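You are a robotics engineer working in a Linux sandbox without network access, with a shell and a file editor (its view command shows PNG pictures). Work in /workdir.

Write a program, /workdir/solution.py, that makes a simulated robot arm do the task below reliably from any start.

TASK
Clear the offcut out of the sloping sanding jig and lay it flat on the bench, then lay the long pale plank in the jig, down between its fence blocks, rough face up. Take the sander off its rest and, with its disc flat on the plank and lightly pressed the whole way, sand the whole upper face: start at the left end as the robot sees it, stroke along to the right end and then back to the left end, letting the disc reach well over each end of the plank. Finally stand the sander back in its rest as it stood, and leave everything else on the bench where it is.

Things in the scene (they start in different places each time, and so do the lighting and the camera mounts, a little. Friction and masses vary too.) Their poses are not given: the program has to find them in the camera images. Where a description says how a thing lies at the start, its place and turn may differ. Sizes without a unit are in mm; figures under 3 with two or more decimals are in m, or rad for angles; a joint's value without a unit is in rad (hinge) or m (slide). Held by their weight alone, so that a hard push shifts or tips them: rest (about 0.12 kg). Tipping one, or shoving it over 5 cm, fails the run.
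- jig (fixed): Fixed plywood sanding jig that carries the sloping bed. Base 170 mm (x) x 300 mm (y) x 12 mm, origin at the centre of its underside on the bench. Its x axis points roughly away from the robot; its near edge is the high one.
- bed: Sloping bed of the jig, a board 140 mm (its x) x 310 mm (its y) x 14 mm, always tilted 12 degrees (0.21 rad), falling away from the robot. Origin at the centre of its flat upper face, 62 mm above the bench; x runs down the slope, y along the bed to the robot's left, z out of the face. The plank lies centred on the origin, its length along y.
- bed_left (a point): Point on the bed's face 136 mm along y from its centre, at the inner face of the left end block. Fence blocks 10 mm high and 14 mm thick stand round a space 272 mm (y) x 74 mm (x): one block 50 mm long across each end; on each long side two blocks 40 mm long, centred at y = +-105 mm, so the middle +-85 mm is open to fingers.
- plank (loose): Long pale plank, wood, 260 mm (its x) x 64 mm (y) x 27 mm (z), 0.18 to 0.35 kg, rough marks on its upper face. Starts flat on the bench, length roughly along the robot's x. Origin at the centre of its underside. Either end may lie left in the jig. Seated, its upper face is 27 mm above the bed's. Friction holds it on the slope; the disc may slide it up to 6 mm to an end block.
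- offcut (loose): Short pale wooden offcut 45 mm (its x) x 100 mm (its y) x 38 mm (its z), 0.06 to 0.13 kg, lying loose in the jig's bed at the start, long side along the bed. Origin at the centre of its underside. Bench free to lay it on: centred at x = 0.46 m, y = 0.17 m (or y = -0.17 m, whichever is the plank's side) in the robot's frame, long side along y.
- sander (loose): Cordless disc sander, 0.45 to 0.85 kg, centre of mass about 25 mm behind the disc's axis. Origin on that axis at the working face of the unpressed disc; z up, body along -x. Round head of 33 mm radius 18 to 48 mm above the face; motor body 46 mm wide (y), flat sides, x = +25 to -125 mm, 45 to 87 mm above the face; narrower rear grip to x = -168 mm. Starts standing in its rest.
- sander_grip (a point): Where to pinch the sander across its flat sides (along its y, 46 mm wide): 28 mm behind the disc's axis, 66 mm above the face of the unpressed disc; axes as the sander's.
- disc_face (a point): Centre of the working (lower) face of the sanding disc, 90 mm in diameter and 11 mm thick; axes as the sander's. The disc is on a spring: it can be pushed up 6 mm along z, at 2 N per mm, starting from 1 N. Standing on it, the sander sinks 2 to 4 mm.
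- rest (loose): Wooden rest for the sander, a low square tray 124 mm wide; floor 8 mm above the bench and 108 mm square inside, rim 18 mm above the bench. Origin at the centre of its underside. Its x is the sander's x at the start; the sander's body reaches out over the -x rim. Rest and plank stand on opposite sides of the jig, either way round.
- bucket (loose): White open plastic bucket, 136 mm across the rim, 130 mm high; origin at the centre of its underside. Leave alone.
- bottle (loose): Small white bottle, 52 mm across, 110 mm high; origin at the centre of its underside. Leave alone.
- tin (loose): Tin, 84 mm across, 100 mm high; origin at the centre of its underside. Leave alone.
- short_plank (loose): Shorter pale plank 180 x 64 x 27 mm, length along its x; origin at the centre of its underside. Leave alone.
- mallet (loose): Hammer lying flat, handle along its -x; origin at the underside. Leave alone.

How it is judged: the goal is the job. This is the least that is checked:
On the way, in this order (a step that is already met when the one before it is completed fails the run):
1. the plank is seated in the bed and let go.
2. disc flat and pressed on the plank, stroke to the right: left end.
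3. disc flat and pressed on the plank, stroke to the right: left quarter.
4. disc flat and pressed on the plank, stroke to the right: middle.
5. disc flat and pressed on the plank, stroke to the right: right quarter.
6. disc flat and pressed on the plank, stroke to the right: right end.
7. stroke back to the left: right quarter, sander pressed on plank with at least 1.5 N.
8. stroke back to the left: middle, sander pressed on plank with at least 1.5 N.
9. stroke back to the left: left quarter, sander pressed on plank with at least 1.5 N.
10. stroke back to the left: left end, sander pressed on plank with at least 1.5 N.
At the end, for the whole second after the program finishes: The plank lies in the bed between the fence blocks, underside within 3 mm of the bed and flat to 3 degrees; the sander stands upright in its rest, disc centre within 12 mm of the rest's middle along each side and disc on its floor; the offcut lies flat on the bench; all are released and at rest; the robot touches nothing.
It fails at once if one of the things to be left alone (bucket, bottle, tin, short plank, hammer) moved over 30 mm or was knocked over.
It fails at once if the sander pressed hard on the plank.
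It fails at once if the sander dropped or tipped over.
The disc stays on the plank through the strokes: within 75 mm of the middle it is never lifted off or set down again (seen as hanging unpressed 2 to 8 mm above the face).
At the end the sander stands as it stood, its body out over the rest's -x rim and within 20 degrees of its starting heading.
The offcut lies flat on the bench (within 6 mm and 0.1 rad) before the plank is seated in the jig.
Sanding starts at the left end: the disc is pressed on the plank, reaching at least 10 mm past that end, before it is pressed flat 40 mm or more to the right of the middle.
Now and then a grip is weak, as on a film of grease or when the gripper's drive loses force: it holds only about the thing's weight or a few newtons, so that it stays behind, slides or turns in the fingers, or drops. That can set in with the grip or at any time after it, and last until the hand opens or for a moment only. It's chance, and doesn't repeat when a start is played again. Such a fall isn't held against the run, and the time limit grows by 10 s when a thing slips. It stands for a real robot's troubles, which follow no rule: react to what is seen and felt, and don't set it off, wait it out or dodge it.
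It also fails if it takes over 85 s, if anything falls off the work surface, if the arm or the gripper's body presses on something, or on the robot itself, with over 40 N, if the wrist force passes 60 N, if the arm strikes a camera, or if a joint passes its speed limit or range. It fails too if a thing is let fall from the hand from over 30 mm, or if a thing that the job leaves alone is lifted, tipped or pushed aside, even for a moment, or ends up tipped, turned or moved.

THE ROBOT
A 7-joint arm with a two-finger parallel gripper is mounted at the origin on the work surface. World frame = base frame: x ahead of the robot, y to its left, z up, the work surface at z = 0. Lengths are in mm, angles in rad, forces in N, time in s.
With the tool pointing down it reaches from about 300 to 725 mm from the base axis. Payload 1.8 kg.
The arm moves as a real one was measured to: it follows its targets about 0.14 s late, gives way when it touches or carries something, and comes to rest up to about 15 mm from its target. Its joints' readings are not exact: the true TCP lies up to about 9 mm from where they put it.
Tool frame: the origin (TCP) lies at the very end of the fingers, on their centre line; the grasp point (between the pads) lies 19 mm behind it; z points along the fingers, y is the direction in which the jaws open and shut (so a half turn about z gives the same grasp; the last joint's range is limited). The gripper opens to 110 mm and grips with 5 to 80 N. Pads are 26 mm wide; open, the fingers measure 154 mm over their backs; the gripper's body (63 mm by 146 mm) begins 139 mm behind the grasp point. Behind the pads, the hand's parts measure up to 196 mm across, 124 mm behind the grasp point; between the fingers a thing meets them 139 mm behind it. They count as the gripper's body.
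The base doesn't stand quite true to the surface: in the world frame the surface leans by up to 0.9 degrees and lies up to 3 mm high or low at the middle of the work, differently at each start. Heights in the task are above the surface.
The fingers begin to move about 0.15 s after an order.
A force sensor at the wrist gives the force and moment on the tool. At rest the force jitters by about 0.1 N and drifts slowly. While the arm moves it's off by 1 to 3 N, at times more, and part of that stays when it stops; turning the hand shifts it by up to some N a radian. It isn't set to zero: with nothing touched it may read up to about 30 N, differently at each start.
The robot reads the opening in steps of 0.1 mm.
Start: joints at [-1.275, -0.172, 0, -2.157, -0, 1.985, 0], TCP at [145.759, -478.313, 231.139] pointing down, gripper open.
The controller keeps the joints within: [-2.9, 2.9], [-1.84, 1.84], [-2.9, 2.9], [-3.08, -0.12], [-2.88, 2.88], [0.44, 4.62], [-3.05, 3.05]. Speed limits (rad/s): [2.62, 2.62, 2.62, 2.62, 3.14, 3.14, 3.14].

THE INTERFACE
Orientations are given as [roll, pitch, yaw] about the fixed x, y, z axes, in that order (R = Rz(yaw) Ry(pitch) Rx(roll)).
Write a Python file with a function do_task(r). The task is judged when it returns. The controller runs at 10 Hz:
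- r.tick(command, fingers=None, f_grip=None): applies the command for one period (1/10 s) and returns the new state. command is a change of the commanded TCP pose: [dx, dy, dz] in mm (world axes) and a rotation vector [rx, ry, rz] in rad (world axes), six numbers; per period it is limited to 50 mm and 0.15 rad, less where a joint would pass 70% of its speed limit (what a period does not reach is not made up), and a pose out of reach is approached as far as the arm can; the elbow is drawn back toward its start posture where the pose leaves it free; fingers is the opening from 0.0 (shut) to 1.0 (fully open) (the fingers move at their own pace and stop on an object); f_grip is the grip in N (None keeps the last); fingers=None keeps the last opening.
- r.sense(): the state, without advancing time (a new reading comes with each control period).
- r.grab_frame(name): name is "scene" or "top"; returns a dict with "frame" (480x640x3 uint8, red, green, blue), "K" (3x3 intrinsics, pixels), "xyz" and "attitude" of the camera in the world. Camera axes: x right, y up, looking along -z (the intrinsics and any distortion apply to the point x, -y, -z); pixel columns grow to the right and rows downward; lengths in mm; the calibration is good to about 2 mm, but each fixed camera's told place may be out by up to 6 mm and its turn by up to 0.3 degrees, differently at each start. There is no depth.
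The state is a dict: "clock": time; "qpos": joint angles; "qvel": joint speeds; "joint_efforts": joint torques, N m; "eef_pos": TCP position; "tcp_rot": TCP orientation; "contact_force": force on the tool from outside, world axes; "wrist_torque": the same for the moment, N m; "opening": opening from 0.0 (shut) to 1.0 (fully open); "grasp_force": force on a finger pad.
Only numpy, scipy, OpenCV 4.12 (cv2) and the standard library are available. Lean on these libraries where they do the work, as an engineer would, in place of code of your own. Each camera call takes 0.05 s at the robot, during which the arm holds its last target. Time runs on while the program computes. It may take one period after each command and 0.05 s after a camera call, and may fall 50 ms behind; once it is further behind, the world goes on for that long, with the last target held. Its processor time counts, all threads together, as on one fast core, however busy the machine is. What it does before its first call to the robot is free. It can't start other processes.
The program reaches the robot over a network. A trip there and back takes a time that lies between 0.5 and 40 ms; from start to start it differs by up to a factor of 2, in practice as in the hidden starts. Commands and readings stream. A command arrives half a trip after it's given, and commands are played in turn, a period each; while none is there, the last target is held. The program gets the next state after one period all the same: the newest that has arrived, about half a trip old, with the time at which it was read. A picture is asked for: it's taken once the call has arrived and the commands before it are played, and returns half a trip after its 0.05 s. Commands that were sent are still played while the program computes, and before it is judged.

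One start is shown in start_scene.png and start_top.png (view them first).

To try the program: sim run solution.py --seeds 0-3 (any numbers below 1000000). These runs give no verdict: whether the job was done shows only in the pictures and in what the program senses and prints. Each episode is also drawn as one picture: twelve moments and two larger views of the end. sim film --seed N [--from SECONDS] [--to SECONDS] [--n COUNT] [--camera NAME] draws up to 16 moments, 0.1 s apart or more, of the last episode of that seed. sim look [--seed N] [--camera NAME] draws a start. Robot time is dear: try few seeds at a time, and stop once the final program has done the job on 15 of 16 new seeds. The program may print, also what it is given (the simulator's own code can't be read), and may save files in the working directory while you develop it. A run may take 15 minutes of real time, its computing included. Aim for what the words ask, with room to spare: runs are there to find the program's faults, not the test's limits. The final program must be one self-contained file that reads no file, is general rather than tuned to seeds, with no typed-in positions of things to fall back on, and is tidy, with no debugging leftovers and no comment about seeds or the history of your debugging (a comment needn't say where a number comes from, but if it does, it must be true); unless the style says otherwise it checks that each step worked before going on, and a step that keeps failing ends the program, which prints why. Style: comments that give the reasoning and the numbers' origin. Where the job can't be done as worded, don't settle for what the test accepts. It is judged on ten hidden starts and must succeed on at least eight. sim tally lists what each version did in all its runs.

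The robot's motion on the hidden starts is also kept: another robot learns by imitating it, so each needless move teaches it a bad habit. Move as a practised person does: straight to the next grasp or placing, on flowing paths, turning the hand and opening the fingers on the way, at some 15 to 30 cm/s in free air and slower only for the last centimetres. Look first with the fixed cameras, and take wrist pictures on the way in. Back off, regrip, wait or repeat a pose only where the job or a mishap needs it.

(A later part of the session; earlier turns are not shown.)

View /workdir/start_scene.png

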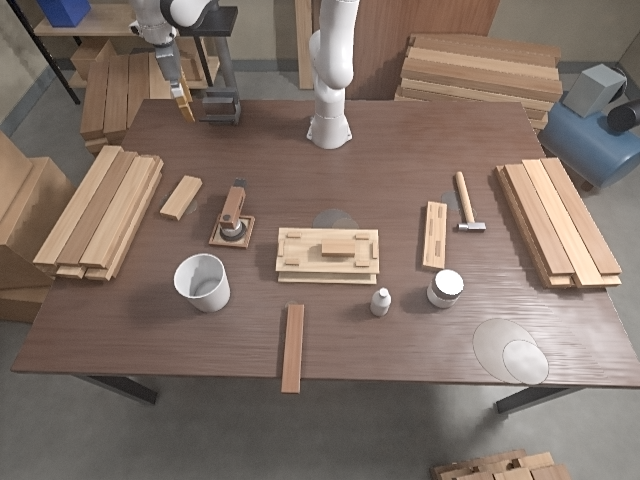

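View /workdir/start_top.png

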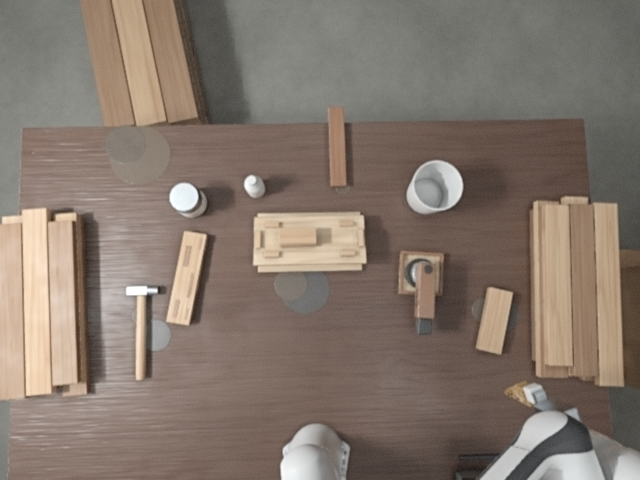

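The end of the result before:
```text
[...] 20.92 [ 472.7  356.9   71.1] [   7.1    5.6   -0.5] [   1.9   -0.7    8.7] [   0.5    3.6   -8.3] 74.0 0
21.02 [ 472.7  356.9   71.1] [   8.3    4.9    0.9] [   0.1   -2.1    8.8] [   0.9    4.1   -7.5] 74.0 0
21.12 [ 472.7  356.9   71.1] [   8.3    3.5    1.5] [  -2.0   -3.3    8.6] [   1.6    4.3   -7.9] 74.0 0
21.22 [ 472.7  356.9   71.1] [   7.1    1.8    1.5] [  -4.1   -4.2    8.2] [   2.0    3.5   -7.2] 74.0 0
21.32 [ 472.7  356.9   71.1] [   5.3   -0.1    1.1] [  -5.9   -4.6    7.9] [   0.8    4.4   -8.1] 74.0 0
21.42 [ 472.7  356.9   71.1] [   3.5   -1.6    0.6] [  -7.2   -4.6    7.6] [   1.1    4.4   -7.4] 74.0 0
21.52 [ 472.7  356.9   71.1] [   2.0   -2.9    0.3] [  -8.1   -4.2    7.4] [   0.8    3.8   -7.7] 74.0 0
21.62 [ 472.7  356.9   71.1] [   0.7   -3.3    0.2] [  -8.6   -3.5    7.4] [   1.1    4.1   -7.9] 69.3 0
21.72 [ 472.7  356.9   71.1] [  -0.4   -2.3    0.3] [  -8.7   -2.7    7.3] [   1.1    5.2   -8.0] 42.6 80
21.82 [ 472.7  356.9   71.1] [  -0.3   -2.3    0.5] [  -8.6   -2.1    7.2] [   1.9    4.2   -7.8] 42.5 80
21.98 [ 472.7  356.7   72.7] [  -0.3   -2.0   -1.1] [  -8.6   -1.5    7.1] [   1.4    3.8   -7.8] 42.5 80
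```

```bash
cd /workdir; cat > dev/idn.py <<'E'
import pickle,glob,cv2,numpy as np
from scipy.spatial.transform import Rotation as Ro
np.set_printoptions(precision=2,suppress=True,linewidth=170)
DH=[(0,333,0),(0,0,-1),(0,316,1),(82.5,0,1),(-82.5,384,-1),(0,0,1),(88,0,1)]
def fk(q):
    T=np.eye(4);o=[]
    for (a,d,al),t in zip(DH,q):
        al*=np.pi/2;ca,sa,c,s=np.cos(al),np.sin(al),np.cos(t),np.sin(t)
        T=T@np.array([[c,-s,0,a],[s*ca,c*ca,-sa,-sa*d],[s*sa,c*sa,ca,ca*d],[0,0,0,1]]);o.append(T)
    p=T[:3,3]+348.3*T[:3,2]
    return p,T[:3,:3],np.array([np.r_[np.cross(A[:3,2],p-A[:3,3])/1000,A[:3,2]] for A in o]).T
q0=np.array([-1.275,-.172,0,-2.157,0,1.985,0])
def ik(PR,k,w=np.ones(7)):
    q=q0.copy();out=[]
    for p,R in PR:
        for it in range(4):
            a,B,J=fk(q);Jp=np.linalg.pinv(J)
            q=q+Jp@np.r_[(p-a)/1000,Ro.from_matrix(R@B.T).as_rotvec()]+(it==0)*k*(np.eye(7)-Jp@J)@(w*(q0-q))
        out.append(q)
    return np.array(out)
def load_probe():
    log,fr=pickle.load(open(sorted(glob.glob('data/probe*'))[0],'rb'))
    return [(l[0],l[1]) for l in log],[l[2] for l in log]
def load_run(k):
    log,fr=pickle.load(open('data/run%s.pk'%k,'rb'));p,R,_=fk(q0);p=fr[0][2]['eef_pos'];PR=[]
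    for l in log:
        p=p+l[0][:3];R=Ro.from_rotvec(l[0][3:]).as_matrix()@R;PR.append((p,R))
    return PR,[l[3] for l in log]
if __name__=='__main__':
  PR,S=load_probe();Q=np.array([s['qpos'] for s in S]);V=np.array([s['qvel'] for s in S])
  best=(9,)
  for nm,w in (('all',np.ones(7)),('j3',np.eye(7)[2])):
    for k in (0,.01,.02,.05,.1,.2,.4,.8):
      C=ik(PR,k,w);e=(C[:-1]-Q[1:]);print(nm,k,e.std(0)*1000)
      if e.std()<best[0]:best=(e.std(),C)
  C=best[1]
  im=np.full((7*200,1500,3),255,np.uint8)
  for j in range(7):
    y=100+200*j;cv2.line(im,(0,y),(1500,y),(200,200,200))
    for d,col in (((C[:,j]-Q[:,j]-0.14*V[:,j])*3000,(0,0,255)),(V[:,j]*200,(255,0,0))):
        cv2.polylines(im,[np.int32(np.c_[np.arange(len(d))*5,y-np.clip(d,-99,99)])],False,col)
  cv2.imwrite('pics/z.png',im)
E
python dev/idn.py
```

View /workdir/pics/z.png

```text
all 0 [283.4   70.57 276.65  42.54 149.35  31.36  97.84]
all 0.01 [203.86  49.95 197.68  42.29  95.6   26.03  65.85]
all 0.02 [229.19  46.72 222.54  42.19  84.42  24.82  58.72]
all 0.05 [268.12  44.6  261.47  42.01  77.69  23.53  53.56]
all 0.1 [285.37  44.38 278.66  41.88  77.81  22.83  53.21]
all 0.2 [296.96  45.35 290.15  41.76  80.53  22.34  54.91]
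all 0.4 [304.43  46.68 297.53  41.67  83.63  22.02  56.87]
all 0.8 [308.51  47.73 301.59  41.61  85.84  21.83  58.2 ]
j3 0 [283.4   70.57 276.65  42.54 149.35  31.36  97.84]
j3 0.01 [118.19  46.63 128.63  42.14  83.91  25.23  60.7 ]
j3 0.02 [83.45 39.59 99.42 41.96 54.81 23.3  46.16]
j3 0.05 [29.55 34.11 36.35 41.73 17.84 21.67 30.63]
j3 0.1 [40.   33.1  36.78 41.63 18.38 21.23 28.03]
j3 0.2 [93.81 33.09 92.82 41.6  30.55 21.14 31.33]
j3 0.4 [129.22  33.2  128.03  41.58  37.26  21.15  35.1 ]
j3 0.8 [148.61  33.23 146.64  41.58  40.4   21.17  37.63]
```

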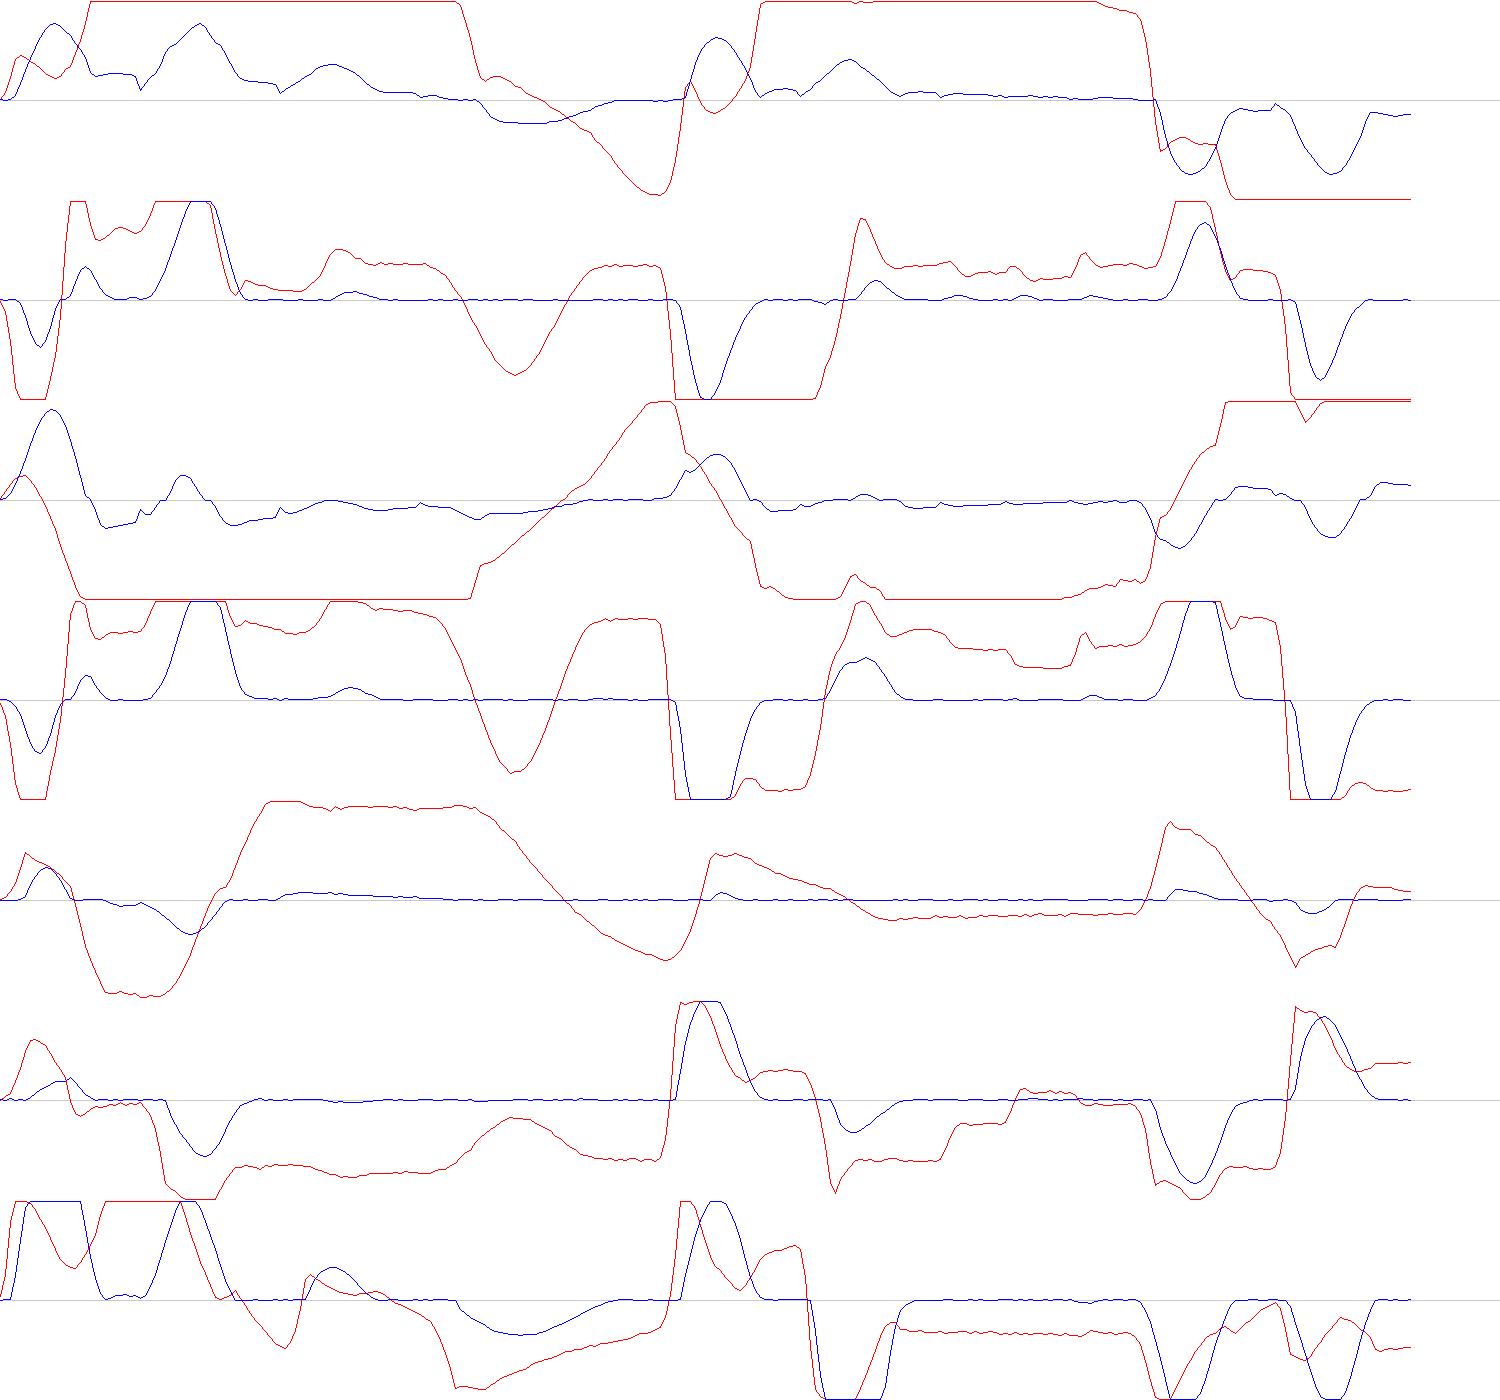

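```bash
cd /workdir; cat > dev/idn2.py <<'E'
import sys; sys.path.insert(0,'dev')
from idn import *
from scipy.optimize import least_squares
def simq(C,clk,P):
    d,T,m,b=P[:28].reshape(4,7);d=d/1000;b=b/1000;T=T/100;m=np.abs(m)/1000;tau=P[28]/100
    t=np.arange(0,clk[-1]+.02,.01); tk=np.ravel(np.c_[clk-.1,clk-.001])+tau
    U=np.array([np.interp(t,tk,np.ravel(np.c_[np.r_[q0[j],C[:-1,j]],C[:,j]])) for j in range(7)]).T
    q=q0.copy();v=np.zeros(7);o=np.zeros((len(t),7))
    for i,u in enumerate(U):
        z=m*v/.01+u-q+b; v=np.sign(z)*np.maximum(abs(z)-d,0)/(m/.01+T); q=q+.01*v;o[i]=q
    return np.array([np.interp(clk,t,o[:,j]) for j in range(7)]).T
if __name__=='__main__':
  PR,S=load_probe();Q=np.array([s['qpos'] for s in S]);clk=np.array([s['clock'] for s in S])
  P=np.r_[[12]*7,[8]*7,[3]*7,[0]*7,1.]
  for k in (.06,.07,.08):
    C=ik(PR,k,np.eye(7)[2])
    r=least_squares(lambda P:(simq(C,clk,P)-Q).ravel()*1000,P,max_nfev=14,diff_step=None,loss='soft_l1',f_scale=2);P=r.x
    M=simq(C,clk,P);print(k,(M-Q).std(0)*1000,np.std([fk(a)[0]-fk(b)[0] for a,b in zip(M,Q)],0));print(P[:28].reshape(4,7),P[28]);np.save('data/P%d.npy'%(k*100),P)
    PR2,S2=load_run('457103');C2=ik(PR2,k,np.eye(7)[2]);Q2=np.array([s['qpos'] for s in S2]);M=simq(C2,np.array([s['clock'] for s in S2]),P)
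    E=np.array([fk(a)[0]-fk(b)[0] for a,b in zip(M,Q2)]);print('run',(M-Q2)[:120].std(0)*1000,E[:120].std(0),E[225:250].mean(0))
E
python dev/idn2.py
```

```text
0.06 [17.38  3.31 20.3   4.68  9.48  4.26  7.46] [3.73 6.15 2.29]
[[ 14.6   25.87   1.2   28.37   7.    15.48  17.45]
 [  0.99  18.94   8.98  18.11  25.26  15.13  13.03]
 [  3.12  12.58  -0.45  13.08  -1.08   5.78  -2.36]
 [ 16.75  10.4  -15.08   2.35   1.38   6.63  -6.12]] 3.5919246555907716
run [33.47 12.49 24.56 14.02 18.4   8.05 13.33] [9.72 9.29 9.96] [ 1.4   4.83 12.95]
0.07 [7.17 2.78 9.53 4.67 4.7  4.09 5.43] [2.7  4.25 2.25]
[[17.07 25.6   6.37 28.43 16.63 15.42 16.62]
 [ 5.75 19.05  8.52 18.28 14.03 15.33 13.18]
 [ 8.81 14.98 -6.89 13.72 -0.13  6.36 -4.32]
 [ 6.92 11.35 -8.19  2.44  1.38  6.57 -3.09]] 3.399824151133939
run [16.42 11.51 11.34 13.99  8.54  7.8   9.16] [8.62 6.2  9.78] [ 1.18  3.61 12.07]
0.08 [ 6.6   2.75 11.67  4.66  2.83  3.96  5.16] [3.34 8.34 2.33]
[[ 23.87  25.26  18.76  28.3   19.03  15.39  14.67]
 [  7.17  18.47   4.43  17.71   9.5   14.72  12.51]
 [  3.54  15.05 -16.2   12.68 -10.72   5.74  -3.67]
 [  1.91  11.93  -0.17   2.44   0.4    6.5   -0.55]] 4.017803237423213
run [ 9.41 11.07  8.73 13.93  4.41  7.64  7.27] [8.54 6.9  9.62] [-0.13  9.06 11.6 ]
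```

```bash
cd /workdir; cat > dev/idn3.py <<'E'
import sys; sys.path.insert(0,'dev')
from idn2 import *
P=np.load('data/P7.npy');im=np.full((6*260,1700,3),255,np.uint8)
for n,(PR,S) in enumerate((load_probe(),load_run('457103'))):
    C=ik(PR,.075,np.eye(7)[2]);Q=np.array([s['qpos'] for s in S]);V=np.array([s['qvel'] for s in S]);M=simq(C,np.array([s['clock'] for s in S]),P)
    for i,j in enumerate((1,3,5)):
        y=130+260*(i+3*n);cv2.line(im,(0,y),(1700,y),(200,200,200))
        for d,col in (((C[:,j]-Q[:,j])*1500,(0,0,255)),((C[:,j]-M[:,j])*1500,(0,160,0)),(V[:,j]*200,(255,0,0))):
            cv2.polylines(im,[np.int32(np.c_[np.arange(len(d))*6,y-np.clip(d,-129,129)])],False,col)
cv2.imwrite('pics/z.png',im)
E
python dev/idn3.py
```

View /workdir/pics/z.png

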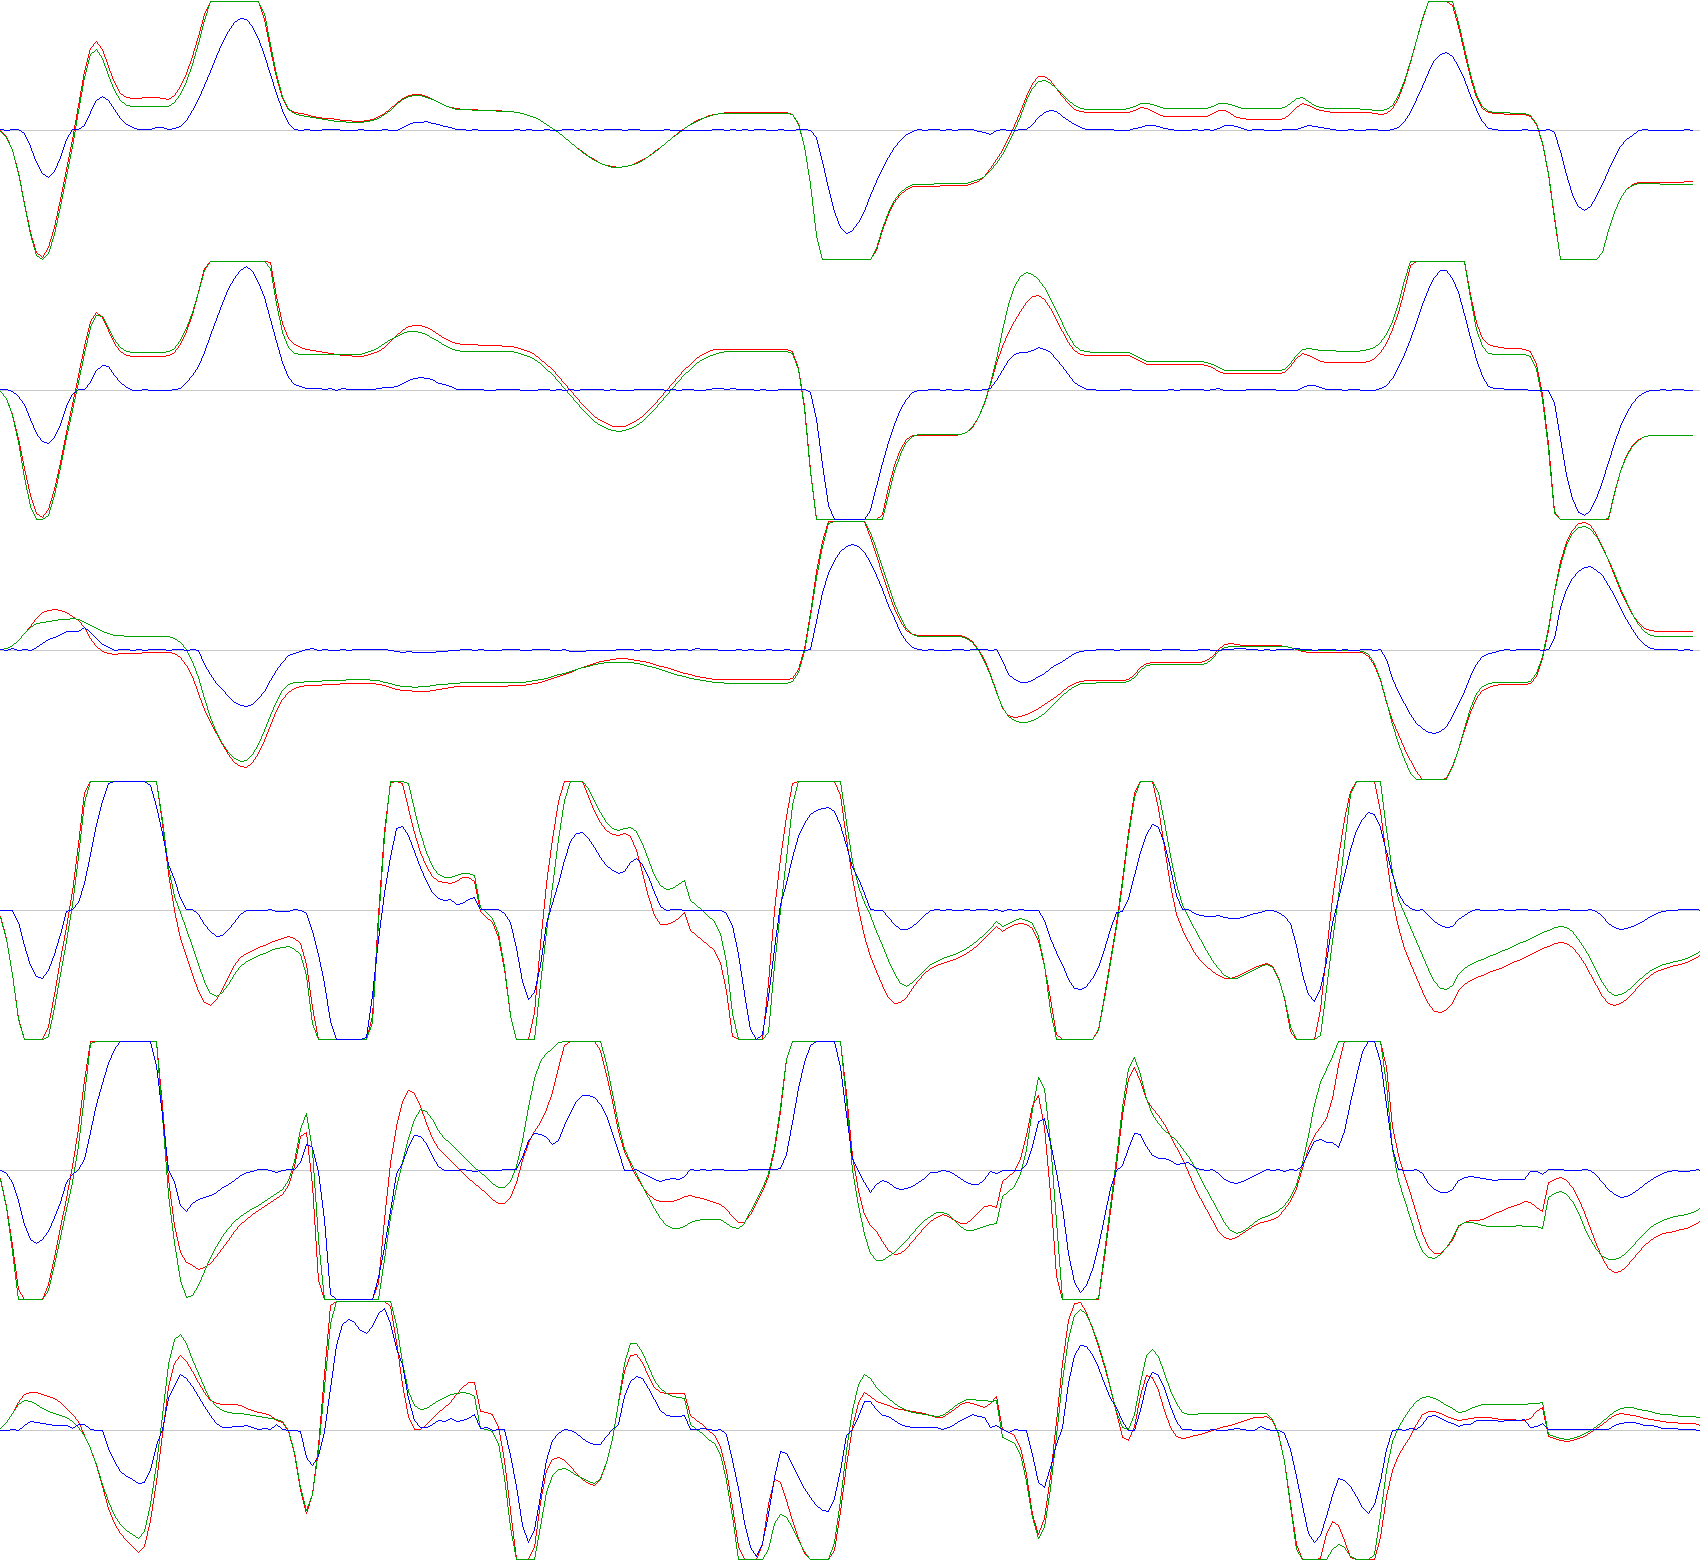

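```bash
cd /workdir; cat > dev/idn4.py <<'E'
import sys; sys.path.insert(0,'dev')
from idn import *
from scipy.optimize import least_squares
MS=[4.97,.647,3.228,3.588,1.226,1.667,.735,1.4]
CM=[(0,0,-.05),(0,-.03,0),(.03,.04,-.07),(-.05,.1,.03),(-.01,.04,-.04),(.06,-.01,-.01),(.01,0,.06),(0,0,.16)]
def mats(q):
    T=np.eye(4);o=[]
    for (a,d,al),t in zip(DH,q):
        al*=np.pi/2;ca,sa,c,s=np.cos(al),np.sin(al),np.cos(t),np.sin(t)
        T=T@np.array([[c,-s,0,a/1e3],[s*ca,c*ca,-sa,-sa*d/1e3],[s*sa,c*sa,ca,ca*d/1e3],[0,0,0,1]]);o.append(T)
    Z=np.array([A[:3,2] for A in o]);O=np.array([A[:3,3] for A in o]);M=np.zeros((7,7))
    for i,(m,c) in enumerate(zip(MS,CM)):
        i=min(i,6);p=o[i][:3]@np.r_[c,1];J=np.cross(Z,p-O);J[i+1:]=0;W=Z.copy();W[i+1:]=0;M+=m*J@J.T+m*.004*W@W.T
    return M,np.cross(Z,O[6]-O),np.cross(Z,Z[6]),Z
P0=np.r_[750,15,37,2, 40,30,50,25,35,25,10, 4,6,5,5,3,2,1, 1,1,1,1,.6,.4,.4, .15,.107,.02,1.]
def dyn(P,m):
    M,A,B,Z=m;Jv=A[None]+P[:,26,None,None]*B[None];VV=Jv@Jv.transpose(0,2,1);WW=Z@Z.T;I=np.eye(7);c=lambda i:P[:,i,None,None]
    return c(0)*VV+c(1)*WW+P[:,4:11,None]*I, c(2)*VV+c(3)*WW+P[:,11:18,None]*I, M*c(28)+c(25)*I
def adv(q,v,u,K,D,M,f,tau,dt,ext=0):
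    A=M+dt*D;b=(M@v[...,None])[...,0]+dt*((K@(u-q)[...,None])[...,0]+ext);Ai=np.linalg.inv(A)
    v=(Ai@(b+tau)[...,None])[...,0]
    for it in range(2):
        for j in range(7):
            n=np.clip(tau[:,j]-v[:,j]/Ai[:,j,j],-f[:,j]*dt,f[:,j]*dt);v=v+Ai[:,:,j]*(n-tau[:,j])[:,None];tau[:,j]=n
    return q+dt*v,v
def sim(P,C,clk,ms,ext):
    n=len(P);q=np.tile(q0,(n,1));v=q*0;tau=q*0;out=[];dt=.02;Cp=np.r_[[q0,q0],C]
    for k in range(len(C)):
        K,D,M=dyn(P,ms[k]);gap=max(round((clk[k]-(clk[k-1] if k else clk[0]-.1))/dt)-5,0)
        for i in range(-gap,5):
            s=((i+1)*dt-P[:,27:28])/.1
            u=Cp[k+1]+np.clip(s,0,1)*(Cp[k+2]-Cp[k+1])+(0 if gap else np.clip(s,-1,0)*(Cp[k+1]-Cp[k]))
            q,v=adv(q,v,u,K,D,M,P[:,18:25],tau,dt,ext[k])
        out.append(q)
    return np.array(out).transpose(1,0,2)
if __name__=='__main__':
  kk=float(sys.argv[1]);data=[]
  for (PR,S),n in ((load_probe(),999),(load_run('457103'),210)):
    PR,S=PR[:n],S[:n];Q=np.array([s['qpos'] for s in S]);J=np.array([fk(q)[2] for q in Q])
    F=np.array([[0,0,-2.3*(12.6<s['clock']<17.1)*(n<999),0,0,0] for s in S])
    data.append((ik(PR,kk,np.eye(7)[2]),np.array([s['clock'] for s in S]),[mats(q) for q in Q],np.einsum('kij,ki->kj',J,F),Q,J))
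  def res(X):
    o=[]
    for C,clk,ms,ext,Q,J in data:
        e=(sim(P0*np.exp(X),C,clk,ms,ext)-Q)*1000;o.append(np.concatenate([np.einsum('kij,nkj->nki',J,e)*[1,1,1,.3,.3,.3],e*.1],2))
    return np.concatenate(o,1)
  f=lambda X:np.c_[res(X).reshape(len(X),-1),X*4]
  print('start',res(np.zeros((1,29)))[0].std(0))
  def jac(x):
    R=f(np.r_[[x],x+np.eye(29)*.02]);return (R[1:]-R[0]).T/.02
  r=least_squares(lambda x:f(x[None])[0],np.zeros(29),jac,max_nfev=15,loss='soft_l1',f_scale=1.5)
  print(kk,res(r.x[None])[0].std(0),'\n',P0*np.exp(r.x));np.save('data/PP%s.npy'%sys.argv[1],P0*np.exp(r.x))
E
for k in .07 .075 .08; do OMP_NUM_THREADS=1 python dev/idn4.py $k > /tmp/o$k & done; wait; cat /tmp/o.0*
```

```text
start [9.45 9.67 5.62 1.51 1.79 3.9  2.01 2.52 1.47 2.46 0.92 0.83 2.21]
0.07 [1.08 1.   1.62 0.69 0.65 0.34 1.18 0.48 1.21 0.38 0.49 0.23 0.35] 
 [197.9   13.27  19.78   1.93  67.1   14.41  61.65  15.76  28.96  13.84   9.38   7.06   3.64   7.07   3.4    2.84   1.19   1.14   1.06   0.48   0.42   0.61   0.73   0.27
   0.34   0.05   0.14   0.04   0.63]
start [9.46 9.68 5.6  1.51 1.8  3.91 1.75 2.51 0.95 2.46 0.78 0.83 2.17]
0.075 [1.09 0.9  1.65 0.6  0.66 0.34 0.76 0.5  0.72 0.39 0.25 0.22 0.21] 
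 [199.88  12.93  19.86   1.91  54.25  13.08  42.46  15.78  29.85  14.37   9.58   6.06   3.48   5.29   3.49   2.73   1.28   1.18   1.1    0.44   0.39   0.6    0.76   0.27
   0.34   0.06   0.14   0.04   0.62]
start [9.48 9.68 5.59 1.53 1.81 3.92 1.73 2.51 0.77 2.46 0.72 0.83 2.14]
0.08 [1.1  0.83 1.71 0.53 0.67 0.34 0.54 0.52 0.44 0.4  0.13 0.22 0.13] 
 [199.04  12.2   19.53   1.83  36.42  12.24  32.06  15.04  29.02  14.91   9.28   4.76   3.39   4.66   3.42   2.65   1.39   1.17   0.95   0.41   0.37   0.59   0.74   0.27
   0.33   0.06   0.13   0.04   0.6 ]
```

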